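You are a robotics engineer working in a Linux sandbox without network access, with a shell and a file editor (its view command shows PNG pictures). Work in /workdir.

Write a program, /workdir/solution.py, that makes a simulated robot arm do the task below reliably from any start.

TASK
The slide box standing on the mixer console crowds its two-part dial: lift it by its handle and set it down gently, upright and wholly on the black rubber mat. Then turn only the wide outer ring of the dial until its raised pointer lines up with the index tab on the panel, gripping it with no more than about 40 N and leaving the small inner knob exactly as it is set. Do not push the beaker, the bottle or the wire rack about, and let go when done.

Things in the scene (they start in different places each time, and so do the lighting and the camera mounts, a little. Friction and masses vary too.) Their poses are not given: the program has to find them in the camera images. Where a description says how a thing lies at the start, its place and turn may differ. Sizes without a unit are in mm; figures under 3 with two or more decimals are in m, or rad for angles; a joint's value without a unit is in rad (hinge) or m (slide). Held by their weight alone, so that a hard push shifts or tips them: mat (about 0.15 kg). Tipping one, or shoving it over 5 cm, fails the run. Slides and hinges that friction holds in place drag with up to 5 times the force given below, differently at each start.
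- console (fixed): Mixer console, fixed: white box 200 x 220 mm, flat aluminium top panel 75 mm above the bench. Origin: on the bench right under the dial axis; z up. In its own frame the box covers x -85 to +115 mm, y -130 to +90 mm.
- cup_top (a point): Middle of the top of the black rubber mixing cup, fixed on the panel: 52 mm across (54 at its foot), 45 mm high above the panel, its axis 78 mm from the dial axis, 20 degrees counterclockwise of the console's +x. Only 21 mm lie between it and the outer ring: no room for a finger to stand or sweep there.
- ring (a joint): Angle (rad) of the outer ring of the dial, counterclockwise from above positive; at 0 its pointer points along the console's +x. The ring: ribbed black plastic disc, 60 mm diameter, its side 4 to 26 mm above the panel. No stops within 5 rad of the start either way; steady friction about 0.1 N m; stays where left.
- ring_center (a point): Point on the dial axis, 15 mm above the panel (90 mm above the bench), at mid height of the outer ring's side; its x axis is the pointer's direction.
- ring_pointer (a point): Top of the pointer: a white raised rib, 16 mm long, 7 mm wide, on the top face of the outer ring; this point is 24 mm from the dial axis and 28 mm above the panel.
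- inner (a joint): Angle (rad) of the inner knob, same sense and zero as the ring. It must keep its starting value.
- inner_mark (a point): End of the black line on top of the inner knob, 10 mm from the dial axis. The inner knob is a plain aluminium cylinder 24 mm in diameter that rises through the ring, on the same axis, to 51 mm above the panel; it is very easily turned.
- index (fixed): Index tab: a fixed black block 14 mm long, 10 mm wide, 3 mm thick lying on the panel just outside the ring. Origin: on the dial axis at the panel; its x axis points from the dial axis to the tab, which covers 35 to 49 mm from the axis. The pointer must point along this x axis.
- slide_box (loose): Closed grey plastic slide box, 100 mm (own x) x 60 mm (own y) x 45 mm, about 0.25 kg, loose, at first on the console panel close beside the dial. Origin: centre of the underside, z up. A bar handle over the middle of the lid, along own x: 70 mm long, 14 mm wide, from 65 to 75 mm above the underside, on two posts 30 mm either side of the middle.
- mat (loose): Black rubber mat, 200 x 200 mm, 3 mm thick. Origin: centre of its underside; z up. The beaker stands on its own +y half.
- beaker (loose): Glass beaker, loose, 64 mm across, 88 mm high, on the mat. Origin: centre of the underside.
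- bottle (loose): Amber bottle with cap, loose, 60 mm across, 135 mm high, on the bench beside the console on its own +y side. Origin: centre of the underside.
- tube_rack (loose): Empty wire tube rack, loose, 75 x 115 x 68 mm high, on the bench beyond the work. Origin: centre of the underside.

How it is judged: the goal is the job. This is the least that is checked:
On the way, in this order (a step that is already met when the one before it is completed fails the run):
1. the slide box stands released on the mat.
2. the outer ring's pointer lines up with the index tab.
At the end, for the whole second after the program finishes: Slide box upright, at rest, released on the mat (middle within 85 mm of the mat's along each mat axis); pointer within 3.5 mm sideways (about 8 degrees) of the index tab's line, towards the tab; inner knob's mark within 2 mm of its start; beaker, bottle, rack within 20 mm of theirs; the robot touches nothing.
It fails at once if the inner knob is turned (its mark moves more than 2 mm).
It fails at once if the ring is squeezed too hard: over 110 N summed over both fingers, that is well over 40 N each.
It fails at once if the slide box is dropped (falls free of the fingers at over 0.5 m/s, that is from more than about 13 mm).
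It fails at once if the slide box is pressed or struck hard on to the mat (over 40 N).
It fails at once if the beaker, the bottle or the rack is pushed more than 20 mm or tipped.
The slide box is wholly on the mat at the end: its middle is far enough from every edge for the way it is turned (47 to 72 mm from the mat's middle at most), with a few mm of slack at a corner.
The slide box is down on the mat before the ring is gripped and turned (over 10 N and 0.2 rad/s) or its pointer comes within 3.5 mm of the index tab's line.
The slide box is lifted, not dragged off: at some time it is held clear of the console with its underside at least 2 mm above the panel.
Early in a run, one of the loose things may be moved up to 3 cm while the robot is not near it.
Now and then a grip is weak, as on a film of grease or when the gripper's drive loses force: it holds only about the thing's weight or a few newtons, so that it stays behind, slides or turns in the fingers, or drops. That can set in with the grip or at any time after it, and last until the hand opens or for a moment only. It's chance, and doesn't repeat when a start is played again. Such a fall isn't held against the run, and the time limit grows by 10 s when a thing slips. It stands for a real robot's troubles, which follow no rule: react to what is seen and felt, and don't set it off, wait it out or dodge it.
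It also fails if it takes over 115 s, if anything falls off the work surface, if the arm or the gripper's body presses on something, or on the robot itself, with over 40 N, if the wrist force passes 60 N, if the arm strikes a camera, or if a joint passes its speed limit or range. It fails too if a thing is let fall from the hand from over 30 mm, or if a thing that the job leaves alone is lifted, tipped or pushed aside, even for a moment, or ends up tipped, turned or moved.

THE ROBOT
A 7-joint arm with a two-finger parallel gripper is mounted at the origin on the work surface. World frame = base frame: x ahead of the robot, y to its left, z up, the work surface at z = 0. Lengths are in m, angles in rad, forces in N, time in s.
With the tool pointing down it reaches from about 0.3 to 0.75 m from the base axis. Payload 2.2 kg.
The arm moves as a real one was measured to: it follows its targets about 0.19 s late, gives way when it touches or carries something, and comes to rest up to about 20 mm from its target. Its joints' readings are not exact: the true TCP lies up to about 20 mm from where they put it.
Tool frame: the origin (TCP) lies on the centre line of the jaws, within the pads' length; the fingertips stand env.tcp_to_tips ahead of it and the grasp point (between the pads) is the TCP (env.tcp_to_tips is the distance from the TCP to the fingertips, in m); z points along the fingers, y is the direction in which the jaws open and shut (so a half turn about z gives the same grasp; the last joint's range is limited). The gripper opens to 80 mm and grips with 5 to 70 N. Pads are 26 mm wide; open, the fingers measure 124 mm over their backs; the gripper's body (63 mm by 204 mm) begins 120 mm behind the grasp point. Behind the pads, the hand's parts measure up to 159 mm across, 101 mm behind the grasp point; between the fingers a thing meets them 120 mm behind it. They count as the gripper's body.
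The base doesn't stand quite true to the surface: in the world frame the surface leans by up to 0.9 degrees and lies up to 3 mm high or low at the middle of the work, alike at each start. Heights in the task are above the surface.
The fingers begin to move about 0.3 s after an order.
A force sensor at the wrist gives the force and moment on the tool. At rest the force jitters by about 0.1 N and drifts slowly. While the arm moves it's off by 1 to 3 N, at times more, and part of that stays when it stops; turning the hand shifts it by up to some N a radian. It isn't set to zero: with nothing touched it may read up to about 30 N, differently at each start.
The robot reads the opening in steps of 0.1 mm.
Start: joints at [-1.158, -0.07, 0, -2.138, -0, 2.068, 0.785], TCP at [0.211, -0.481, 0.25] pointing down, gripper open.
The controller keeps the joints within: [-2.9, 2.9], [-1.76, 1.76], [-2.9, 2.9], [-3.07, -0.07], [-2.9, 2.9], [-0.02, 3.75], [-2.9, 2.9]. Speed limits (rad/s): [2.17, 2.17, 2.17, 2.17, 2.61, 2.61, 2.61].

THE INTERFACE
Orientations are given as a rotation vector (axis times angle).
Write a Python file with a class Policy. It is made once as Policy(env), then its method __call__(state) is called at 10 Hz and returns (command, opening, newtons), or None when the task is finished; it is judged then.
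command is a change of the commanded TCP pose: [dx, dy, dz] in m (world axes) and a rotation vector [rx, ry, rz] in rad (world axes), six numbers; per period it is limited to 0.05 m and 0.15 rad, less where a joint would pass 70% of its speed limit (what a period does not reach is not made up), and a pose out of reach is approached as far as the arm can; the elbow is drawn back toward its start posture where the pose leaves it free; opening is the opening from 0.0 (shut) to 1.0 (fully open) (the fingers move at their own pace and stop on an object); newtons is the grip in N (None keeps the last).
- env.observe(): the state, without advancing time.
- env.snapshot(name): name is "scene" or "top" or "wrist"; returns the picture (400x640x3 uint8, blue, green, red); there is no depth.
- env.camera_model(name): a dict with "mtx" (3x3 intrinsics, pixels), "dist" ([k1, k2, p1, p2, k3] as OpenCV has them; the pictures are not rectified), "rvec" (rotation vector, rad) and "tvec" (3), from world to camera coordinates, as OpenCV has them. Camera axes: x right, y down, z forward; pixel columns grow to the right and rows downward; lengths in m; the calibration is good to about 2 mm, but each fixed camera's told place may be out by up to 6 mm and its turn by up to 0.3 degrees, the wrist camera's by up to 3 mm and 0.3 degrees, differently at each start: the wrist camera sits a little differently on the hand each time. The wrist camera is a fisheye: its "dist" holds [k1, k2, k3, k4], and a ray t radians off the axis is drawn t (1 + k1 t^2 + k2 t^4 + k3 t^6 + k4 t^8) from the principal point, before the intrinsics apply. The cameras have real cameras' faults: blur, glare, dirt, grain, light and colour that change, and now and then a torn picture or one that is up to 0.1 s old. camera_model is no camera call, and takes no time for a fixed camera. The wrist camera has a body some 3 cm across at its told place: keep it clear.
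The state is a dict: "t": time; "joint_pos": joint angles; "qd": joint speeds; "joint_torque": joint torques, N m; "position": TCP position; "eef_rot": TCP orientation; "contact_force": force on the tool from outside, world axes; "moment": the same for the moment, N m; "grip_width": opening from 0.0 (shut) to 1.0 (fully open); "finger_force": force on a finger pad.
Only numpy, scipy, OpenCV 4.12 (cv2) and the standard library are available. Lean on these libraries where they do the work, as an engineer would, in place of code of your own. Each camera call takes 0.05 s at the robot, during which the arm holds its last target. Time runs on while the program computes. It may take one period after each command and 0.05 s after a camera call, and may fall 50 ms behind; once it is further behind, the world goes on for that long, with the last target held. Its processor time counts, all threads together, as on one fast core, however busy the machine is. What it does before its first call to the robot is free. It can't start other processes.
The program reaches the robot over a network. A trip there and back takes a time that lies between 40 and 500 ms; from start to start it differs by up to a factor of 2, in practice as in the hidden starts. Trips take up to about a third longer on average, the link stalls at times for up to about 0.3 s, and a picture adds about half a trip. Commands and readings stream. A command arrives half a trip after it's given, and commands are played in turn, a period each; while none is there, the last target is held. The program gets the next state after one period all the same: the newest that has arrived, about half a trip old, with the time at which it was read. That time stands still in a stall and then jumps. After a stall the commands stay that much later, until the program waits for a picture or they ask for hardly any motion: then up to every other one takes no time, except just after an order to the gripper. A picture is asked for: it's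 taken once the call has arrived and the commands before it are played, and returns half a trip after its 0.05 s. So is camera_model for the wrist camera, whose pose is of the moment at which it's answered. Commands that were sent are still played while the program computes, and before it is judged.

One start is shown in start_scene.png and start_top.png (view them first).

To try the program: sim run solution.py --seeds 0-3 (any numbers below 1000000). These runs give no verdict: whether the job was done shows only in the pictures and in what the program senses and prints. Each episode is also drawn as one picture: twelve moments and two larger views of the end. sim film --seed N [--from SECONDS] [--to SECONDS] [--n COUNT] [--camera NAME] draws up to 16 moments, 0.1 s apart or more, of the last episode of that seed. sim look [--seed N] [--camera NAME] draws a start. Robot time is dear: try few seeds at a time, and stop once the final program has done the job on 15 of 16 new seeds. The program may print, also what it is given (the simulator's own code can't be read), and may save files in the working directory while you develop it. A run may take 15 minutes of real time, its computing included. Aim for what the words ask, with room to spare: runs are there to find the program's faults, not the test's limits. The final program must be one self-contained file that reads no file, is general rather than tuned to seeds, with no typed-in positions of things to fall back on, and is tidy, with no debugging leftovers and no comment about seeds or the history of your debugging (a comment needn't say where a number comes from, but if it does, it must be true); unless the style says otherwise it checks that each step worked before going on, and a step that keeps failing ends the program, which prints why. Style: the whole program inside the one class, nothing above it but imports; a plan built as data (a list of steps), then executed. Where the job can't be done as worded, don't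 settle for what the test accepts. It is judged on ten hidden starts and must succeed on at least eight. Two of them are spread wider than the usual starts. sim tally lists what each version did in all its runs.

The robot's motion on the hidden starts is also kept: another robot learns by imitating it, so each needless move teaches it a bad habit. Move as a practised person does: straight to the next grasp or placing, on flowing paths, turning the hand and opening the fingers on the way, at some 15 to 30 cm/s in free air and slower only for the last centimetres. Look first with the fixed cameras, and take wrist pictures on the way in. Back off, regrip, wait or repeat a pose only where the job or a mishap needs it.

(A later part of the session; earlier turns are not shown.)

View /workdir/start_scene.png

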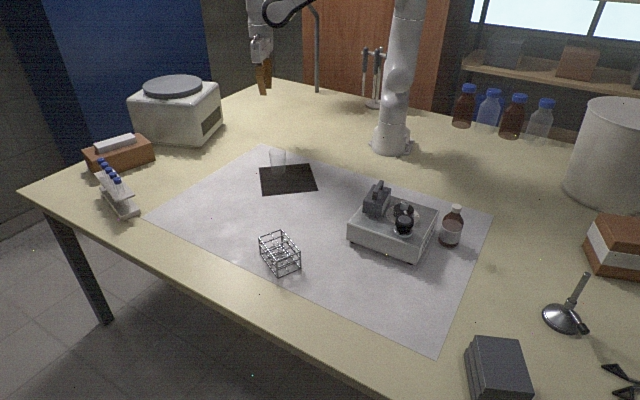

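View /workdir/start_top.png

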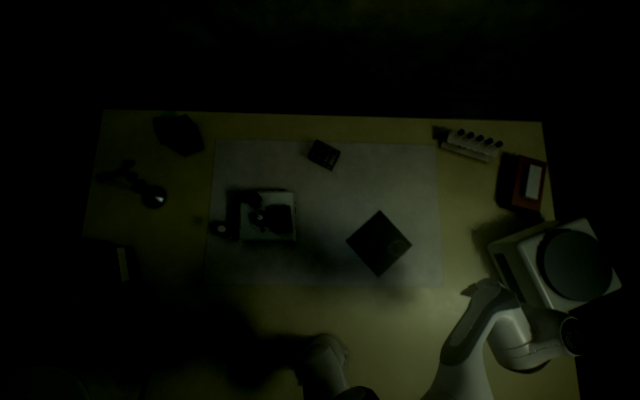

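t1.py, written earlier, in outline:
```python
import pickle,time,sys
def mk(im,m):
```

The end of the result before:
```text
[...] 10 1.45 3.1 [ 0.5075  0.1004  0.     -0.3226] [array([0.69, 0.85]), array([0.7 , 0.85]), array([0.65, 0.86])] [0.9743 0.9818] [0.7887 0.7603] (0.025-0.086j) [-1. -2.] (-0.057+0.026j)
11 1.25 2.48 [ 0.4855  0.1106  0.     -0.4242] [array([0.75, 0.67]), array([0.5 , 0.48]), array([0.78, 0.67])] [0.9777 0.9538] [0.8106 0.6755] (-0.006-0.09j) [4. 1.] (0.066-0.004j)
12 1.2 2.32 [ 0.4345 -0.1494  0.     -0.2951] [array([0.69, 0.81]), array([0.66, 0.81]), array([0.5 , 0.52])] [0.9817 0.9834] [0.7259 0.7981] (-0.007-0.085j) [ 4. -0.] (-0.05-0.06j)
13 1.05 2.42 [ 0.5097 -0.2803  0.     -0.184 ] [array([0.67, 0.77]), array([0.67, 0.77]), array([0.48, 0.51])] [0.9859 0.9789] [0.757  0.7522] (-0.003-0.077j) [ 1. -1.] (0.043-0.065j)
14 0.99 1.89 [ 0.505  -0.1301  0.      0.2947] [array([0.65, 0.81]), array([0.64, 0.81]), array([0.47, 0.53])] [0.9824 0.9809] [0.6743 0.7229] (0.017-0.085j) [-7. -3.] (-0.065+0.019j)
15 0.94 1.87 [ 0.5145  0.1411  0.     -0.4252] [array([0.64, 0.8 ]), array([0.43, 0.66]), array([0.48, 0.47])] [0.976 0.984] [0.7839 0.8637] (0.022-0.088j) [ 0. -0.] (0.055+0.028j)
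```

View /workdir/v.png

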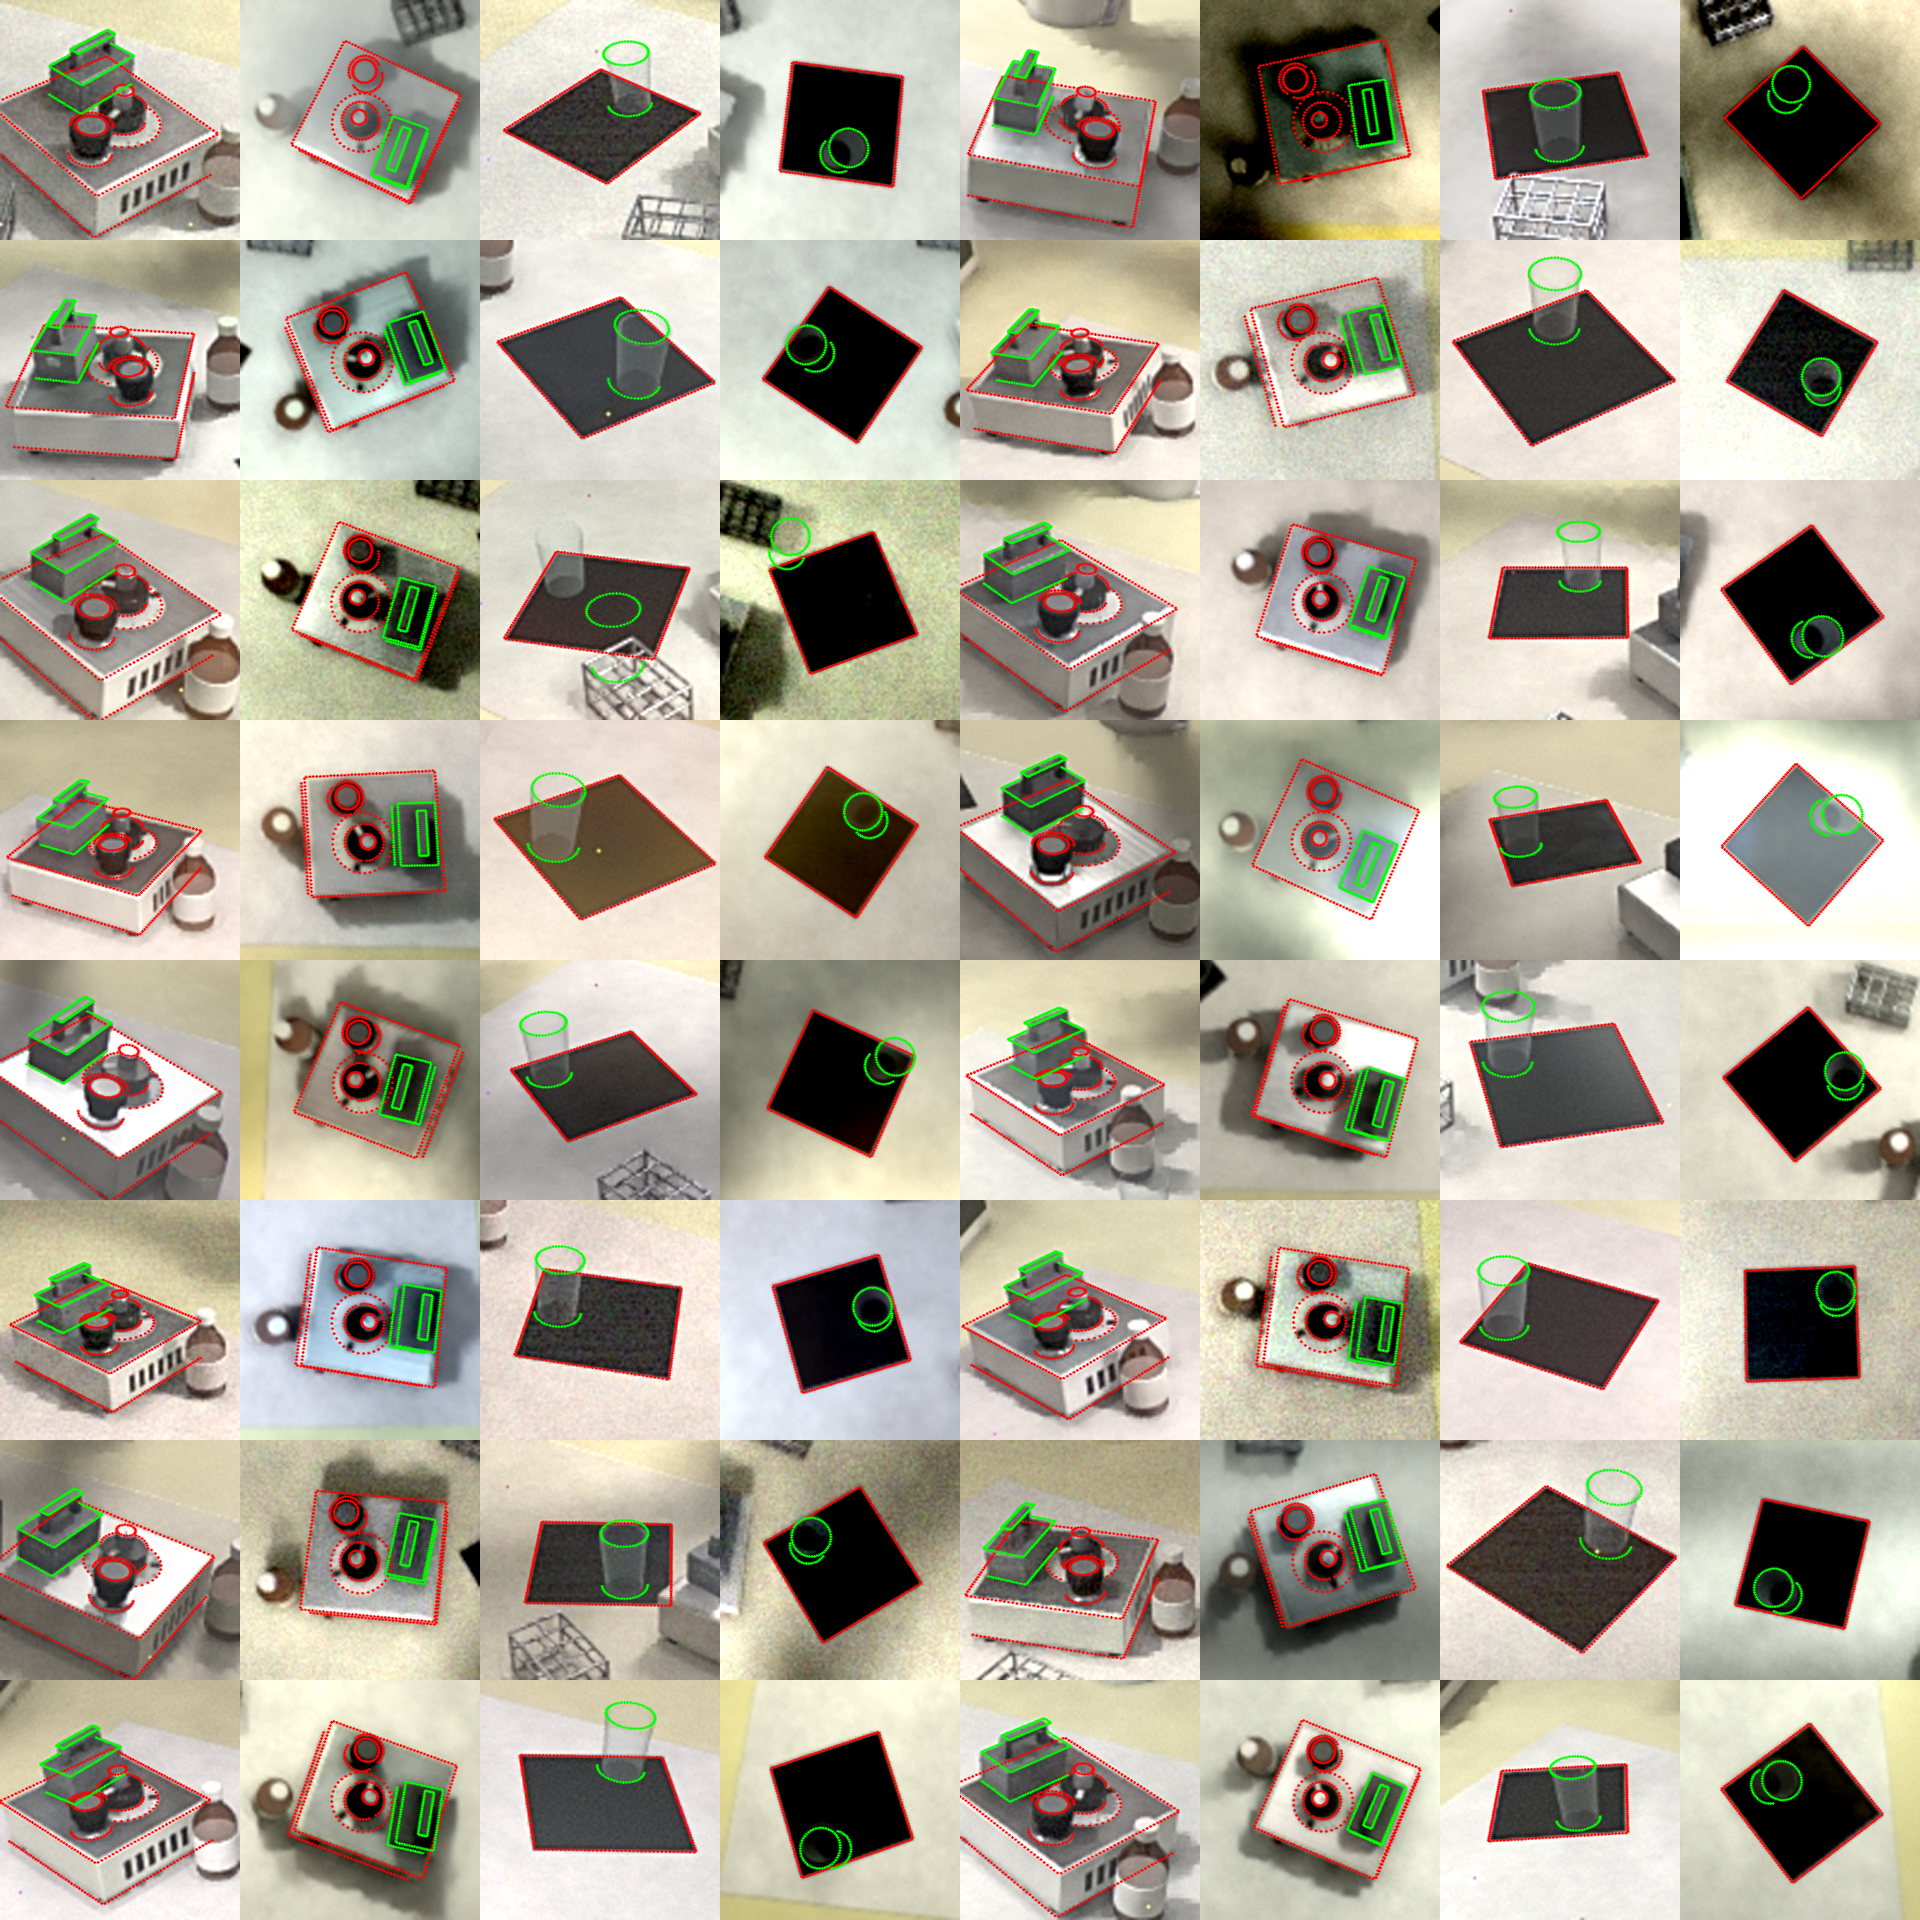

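```bash
cd /workdir; cat > t2.py <<'E'
from t1 import *
def wv(im,m,st):
    v=mk(im,m); R=Rotation.from_rotvec(st['eef_rot']).as_matrix(); w=st['grip_width']*.04
    for s in (1,-1):
        pts=np.array([[x*hx,s*(w+t),z] for x in(1,-1) for hx,t,z in [(.008,0,.019),(.013,0,-.02),(.013,.017,-.02),(.015,.03,-.06),(.016,.04,-.101),(.016,0,-.101)]])
        v.block(pts@R.T+st['position'])
    v.free[315:]=0
    return v
ims=[]
for i in range(4):
    log,pics,c,m=pickle.load(open(f'data/w{i:03d}.pkl','rb')); r=[]
    for tag,im,mm,a,b,_ in pics:
        v=wv(im,mm,b); t=time.time()
        if tag=='mat':
            g=P.search([v],P.mat_model,np.r_[m[:2],0],.05,.004,m[2]+np.radians([-10,-5,0,5,10]))
            M,f=P.locate([v],P.mat_model,g,[.01,.01,.01,.1,.015,.015]); M=M[0]
            g=P.search([v],P.beaker_model,M+[0,0,.003,0,0,0],.08,.002,[0.])
            print(i,tag,M,f,np.round(P.Model.local(M,g[0])[0],3),time.time()-t)
            v.picture=(v.picture*(.7+.3*v.free[...,None])).astype(np.uint8)
            r.append(draw(v,[(P.mat_model,M),(P.beaker_model,g[0])],M,120,2)); continue
        g=sum([P.search([v],P.console_model,np.r_[c[:2],z],.03,.003,c[2]+np.radians([-4,0,4])) for z in(-.012,0,.012)],[])
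        fs=[P.locate([v],P.console_model,[x],[.01,.01,.01,.1,.015,.015]) for x in g]
        C,f=P.locate([v],P.console_model,g,[.01,.01,.01,.1,.015,.015]); C=C[0]
        cb=P.Model.place(C,np.array(.01-.082j),.075)
        g=P.search([v],P.box_model,cb,.05,.002,C[3]+np.radians(np.arange(-24,25,4)),3)
        B,fb=P.locate([v],P.box_model,g,[.005,.005,0,.1,0,0]);B=B[0]
        print(i,tag,C,f,np.array([x[0][0][2] for x in fs]),'box',B[:4],fb,round(time.time()-t,2))
        v.picture=(v.picture*(.7+.3*v.free[...,None])).astype(np.uint8)
        if tag!='box2': r.append(draw(v,[(P.console_model,C),(P.box_model,B)],C+[0,0,.075,0,0,0],120,2))
    ims.append(np.hstack(r))
cv2.imwrite('v.png',np.vstack(ims))
E
OMP_NUM_THREADS=1 python3 t2.py
```

View /workdir/v.png

```text
0 box [ 0.5628  0.1291  0.0055 -0.4424 -0.009  -0.0025] [0.7661] [0.0055 0.0064 0.0067] box [ 0.5092  0.0617  0.0811 -0.358 ] [0.8314] 0.85
0 box2 [ 0.5628  0.1304  0.0066 -0.4421 -0.0046 -0.0091] [0.7528] [-0.0069  0.0066  0.0068] box [ 0.509   0.0623  0.0817 -0.3578] [0.7796] 0.67
0 dial [ 0.5649  0.1308  0.0066 -0.4443 -0.0039 -0.0172] [0.7843] [0.0032 0.0066 0.0067] box [ 0.5101  0.0633  0.0814 -0.3642] [0.7468] 0.72
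0 dial2 [ 0.5642  0.1285  0.0069 -0.4384  0.0059 -0.0176] [0.7875] [0.0009 0.0069 0.0074] box [ 0.5089  0.0599  0.0809 -0.3717] [0.8304] 0.68
0 mat [ 0.5769 -0.2348  0.0043 -0.1379  0.0085 -0.0201] [0.9885] (-0.063+0.005j) 0.05203700065612793
1 box [ 0.5475 -0.1223 -0.0013  0.3939 -0.0331 -0.0228] [0.7857] [-0.0052 -0.0018 -0.0013] box [ 0.5666 -0.2025  0.0769  0.3223] [0.6918] 0.65
1 box2 [ 0.5466 -0.1227 -0.0002  0.3978 -0.0516 -0.0163] [0.7574] [-0.0054 -0.0002  0.0007] box [ 0.5676 -0.2004  0.079   0.2903] [0.5618] 0.64
1 dial [ 0.55   -0.1192  0.0027  0.3967 -0.0263 -0.0138] [0.7792] [0.0027 0.0034 0.0039] box [ 0.5691 -0.1997  0.0801  0.3118] [0.6229] 0.73
1 dial2 [ 0.5472 -0.1212  0.0039  0.4041  0.0007 -0.0024] [0.8024] [-0.0062  0.003   0.0039] box [ 0.5681 -0.205   0.0789  0.295 ] [0.6602] 0.84
1 mat [ 0.5577  0.209   0.0096 -0.5776  0.0177 -0.0122] [0.988] (-0.014+0.058j) 0.07673335075378418
2 box [ 0.5666  0.1551 -0.0014 -0.3687 -0.0118 -0.0029] [0.8104] [-0.0026 -0.0014  0.0057] box [ 0.5394  0.0706  0.0745 -0.2554] [0.7101] 0.97
2 box2 [ 0.5627  0.1533  0.0061 -0.3673 -0.0204  0.0162] [0.7554] [-0.0018  0.0061  0.0063] box [ 0.5415  0.0713  0.083  -0.2619] [0.6483] 0.65
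2 dial [ 0.5642  0.1552  0.0074 -0.3722 -0.0077  0.0124] [0.7342] [-0.0054  0.0074  0.0075] box [ 0.5432  0.0722  0.0833 -0.2724] [0.8038] 0.58
2 dial2 [ 0.5603  0.1496  0.0067 -0.4159 -0.0332  0.0508] [0.7831] [-0.0008  0.0067  0.0078] box [ 0.5432  0.0715  0.0854 -0.2664] [0.7522] 0.61
2 mat [ 0.6384 -0.1768  0.0052  0.337  -0.0009 -0.0182] [0.9843] (-0.024-0.057j) 0.045377492904663086
3 box [ 0.4271 -0.1856 -0.002   0.0691  0.002   0.0328] [0.7661] [-0.002   0.0008  0.0013] box [ 0.4432 -0.2701  0.0723  0.0138] [0.7809] 0.76
3 box2 [ 0.4272 -0.1855 -0.0011  0.0776 -0.0013  0.0344] [0.7528] [-0.0011  0.0013  0.0014] box [ 0.4406 -0.2694  0.0734  0.0197] [0.7535] 0.82
3 dial [ 0.4338 -0.1874  0.0029  0.0633 -0.0124 -0.0051] [0.7249] [-0.0059  0.0029  0.0029] box [ 0.4448 -0.2686  0.079   0.0072] [0.6373] 0.79
3 dial2 [ 0.4287 -0.1864  0.0028  0.0625  0.0068  0.0317] [0.8289] [0.0027 0.0028 0.0028] box [ 0.4437 -0.2713  0.0767  0.0213] [0.6822] 0.76
3 mat [ 0.5826  0.2274  0.0104 -0.5745  0.011  -0.0139] [0.9892] (0.059-0.021j) 0.05637764930725098
```

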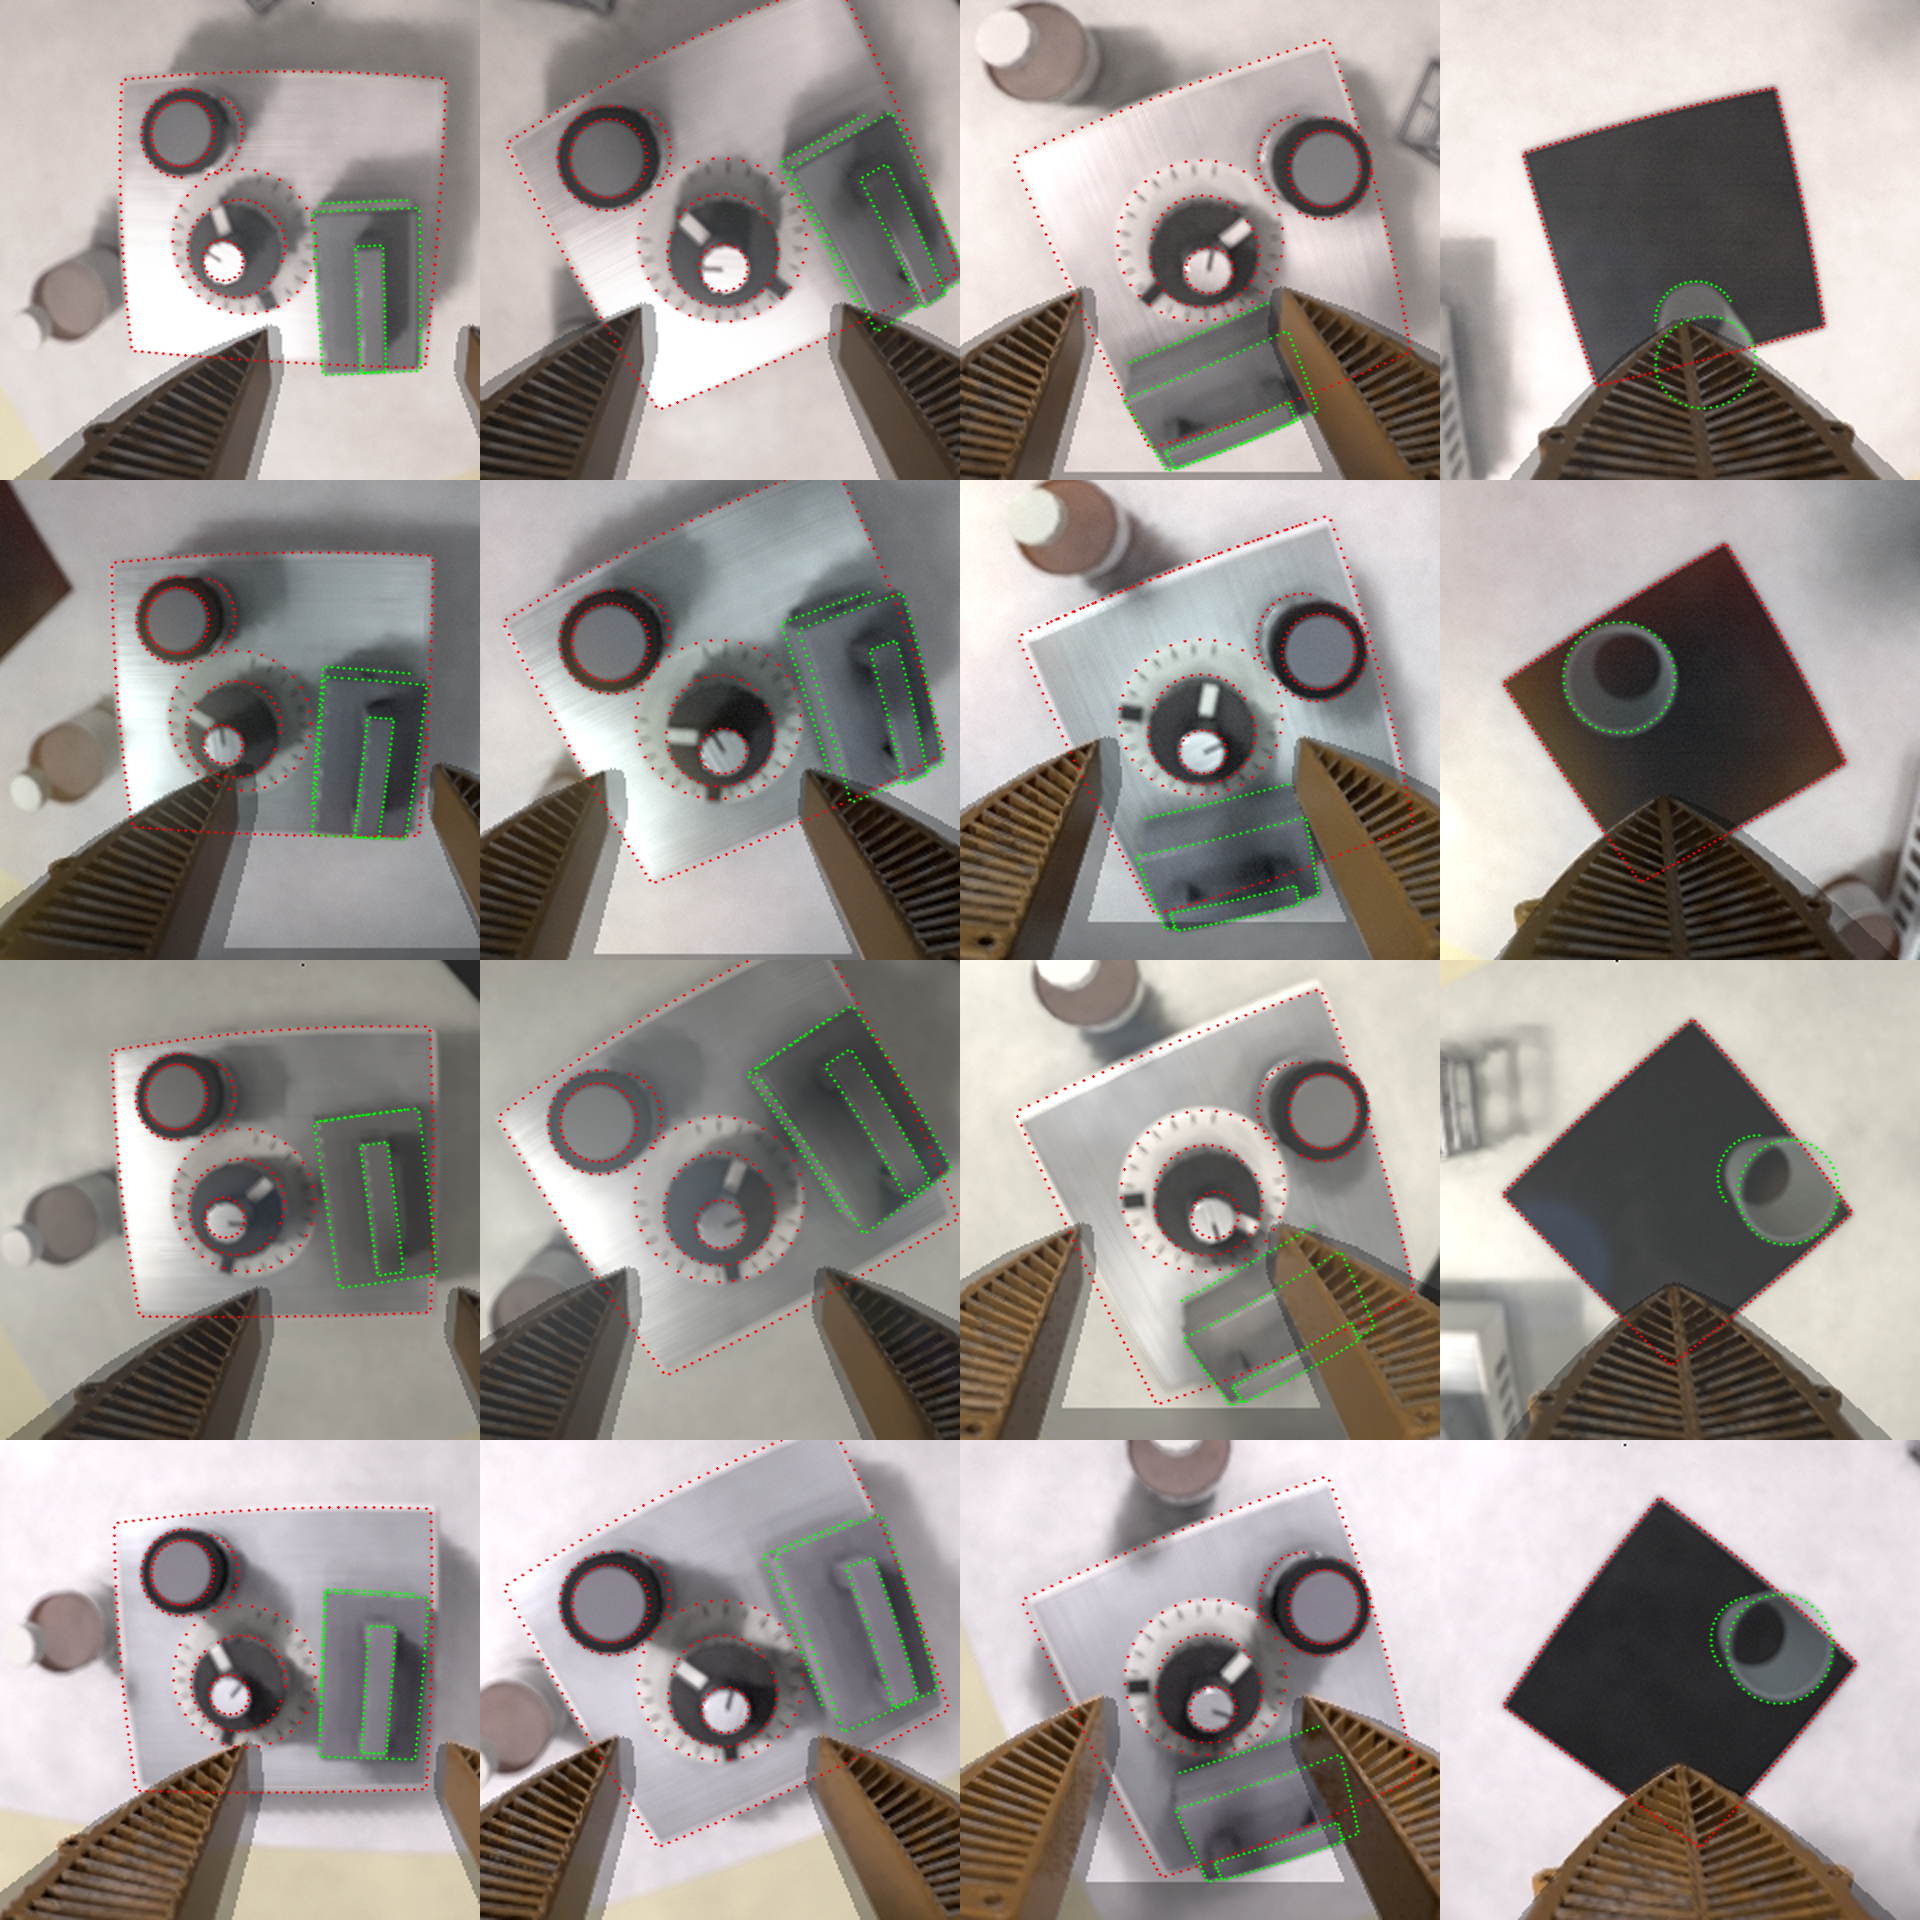

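```bash
cd /workdir; cat > t3.py <<'E'
exec(open('t2.py').read().split('ims=[]')[0])
rect,circle=P.Shape.rect,P.Shape.circle; cup=.078*np.exp(1j*np.radians(20)); pn=.075
ring, knob, cw = circle(0.03), circle(0.012, count=20), circle(0.026, cup)
ol=[(circle(0.05), pn, 0, 0.7, 0),(ring, pn + 0.026, 1, 1.5, -1), (ring, pn + 0.004, 1, 1, 1),(knob, pn + 0.051, -1, 1, 0),(cw, pn + 0.045, 1, 1.5, -1), (circle(0.0195, cup), pn + 0.045, -1, 1, 0),(cw,pn+.045,1,.5,1)]
D=P.Model(ol,P.console_model.solids)
ims=[];acc=[]
for i in range(4):
    log,pics,c,m=pickle.load(open(f'data/w{i:03d}.pkl','rb')); r=[]
    for tag,im,mm,a,b,_ in pics[:4]:
        v=wv(im,mm,b)
        g=sum([P.search([v],P.console_model,np.r_[c[:2],z],.03,.003,c[2]+np.radians([-4,0,4])) for z in(-.012,0,.012)],[])
        C,f=P.locate([v],D,g,[.01,.01,.01,.1,.01,.01]); C=C[0]
        o=[]
        for sh,z,shade,w,side in ol:
            mm_=P.Model([(sh,z,shade,w,side)],D.solids); S=np.arange(-3,3.01,.1)
            R=P.edge_response(v,mm_,C,S); o.append(np.median(S[R[3].argmax(1)]) if R else np.nan)
        print(i,tag,C,f,np.round(o,1)); acc.append(o)
        X,Y=np.meshgrid(np.arange(-.1,.13,.0005),np.arange(.11,-.15,-.0005))
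        t=v.sample(v.picture,v.project(P.Model.place(C,X+1j*Y,.075))).astype(float); t=(np.clip(t/np.percentile(t,99),0,1)*255).astype(np.uint8)
        for x in(-.085,.115): t[::6,round((x+.1)/.0005)]=(0,0,255)
        for y in(-.13,.09): t[round((.11-y)/.0005),::6]=(0,0,255)
        r.append(t)
    ims.append(np.hstack(r))
print(np.nanmean(acc,0))
cv2.imwrite('v.png',np.vstack(ims[1:]))
E
OMP_NUM_THREADS=1 python3 t3.py
```

View /workdir/v.png

```text
0 box [ 0.5634  0.1286  0.0067 -0.4489 -0.0096 -0.0131] [0.8563] [-0.   0.   nan -0.2 -0.2 -0.8  0.8]
0 box2 [ 0.5628  0.1292  0.0078 -0.4439 -0.0107 -0.0102] [0.8478] [-0.2  0.1  nan -0.1 -0.2 -1.   1.3]
0 dial [ 0.5621  0.1306  0.0071 -0.437  -0.0038  0.0117] [0.861] [ 0.2  0.1  nan -0.3 -0.1 -0.7  nan]
0 dial2 [ 0.5629  0.1275  0.0075 -0.444  -0.0061 -0.0057] [0.8798] [ 0.7  0.   nan -0.1 -0.1 -0.9  nan]
1 box [ 0.5456 -0.1211  0.0019  0.3901 -0.0141  0.0008] [0.8521] [ 0.5  0.  -0.5 -0.4 -0.2 -1.   nan]
1 box2 [ 0.5452 -0.119   0.0013  0.3878 -0.0095  0.0001] [0.8115] [ 0.4 -0.1 -0.2 -0.7 -0.1 -1.   1.8]
1 dial [ 0.5484 -0.1193  0.0035  0.3973 -0.0256  0.0013] [0.8607] [ 0.5  0.   nan -0.1 -0.2 -0.7  nan]
1 dial2 [ 0.5462 -0.1243  0.0035  0.3919 -0.0277  0.0078] [0.8929] [ 0.8  0.   nan -0.3 -0.2 -0.8  nan]
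2 box [ 0.5647  0.1534  0.0063 -0.3785 -0.0069 -0.0005] [0.8647] [ 0.5 -0.1  nan -0.4 -0.2 -0.9  1.8]
2 box2 [ 0.5643  0.1547  0.0069 -0.3758 -0.0021 -0.0007] [0.8251] [ 0.5 -0.   nan -0.3 -0.1 -1.2  nan]
2 dial [ 0.5646  0.1553  0.0074 -0.3733 -0.0059  0.0077] [0.8623] [ 0.6  0.   nan -0.  -0.1 -0.9  nan]
2 dial2 [ 0.5654  0.1532  0.0078 -0.3796  0.0017 -0.0058] [0.9007] [ 0.8 -0.1  nan -0.  -0.1 -1.   2.2]
3 box [ 0.4307 -0.1893  0.0014  0.0661 -0.0165  0.0046] [0.8217] [ 0.4 -0.1  nan -0.4 -0.3 -0.8  0.8]
3 box2 [ 0.4307 -0.1892  0.0025  0.0685 -0.0184  0.005 ] [0.8313] [ 0.9  0.   nan -0.2 -0.3 -0.6  nan]
3 dial [ 0.4325 -0.1875  0.0026  0.0693 -0.0121  0.0072] [0.8285] [ 0.6  0.   nan -0.5 -0.2 -0.7  nan]
3 dial2 [ 0.4311 -0.188   0.0035  0.0671 -0.0101  0.0064] [0.8996] [ 0.4 -0.1  nan -0.1 -0.2 -0.7  1.2]
[ 0.4563 -0.025  -0.35   -0.2875 -0.1875 -0.8781  1.4143]
```

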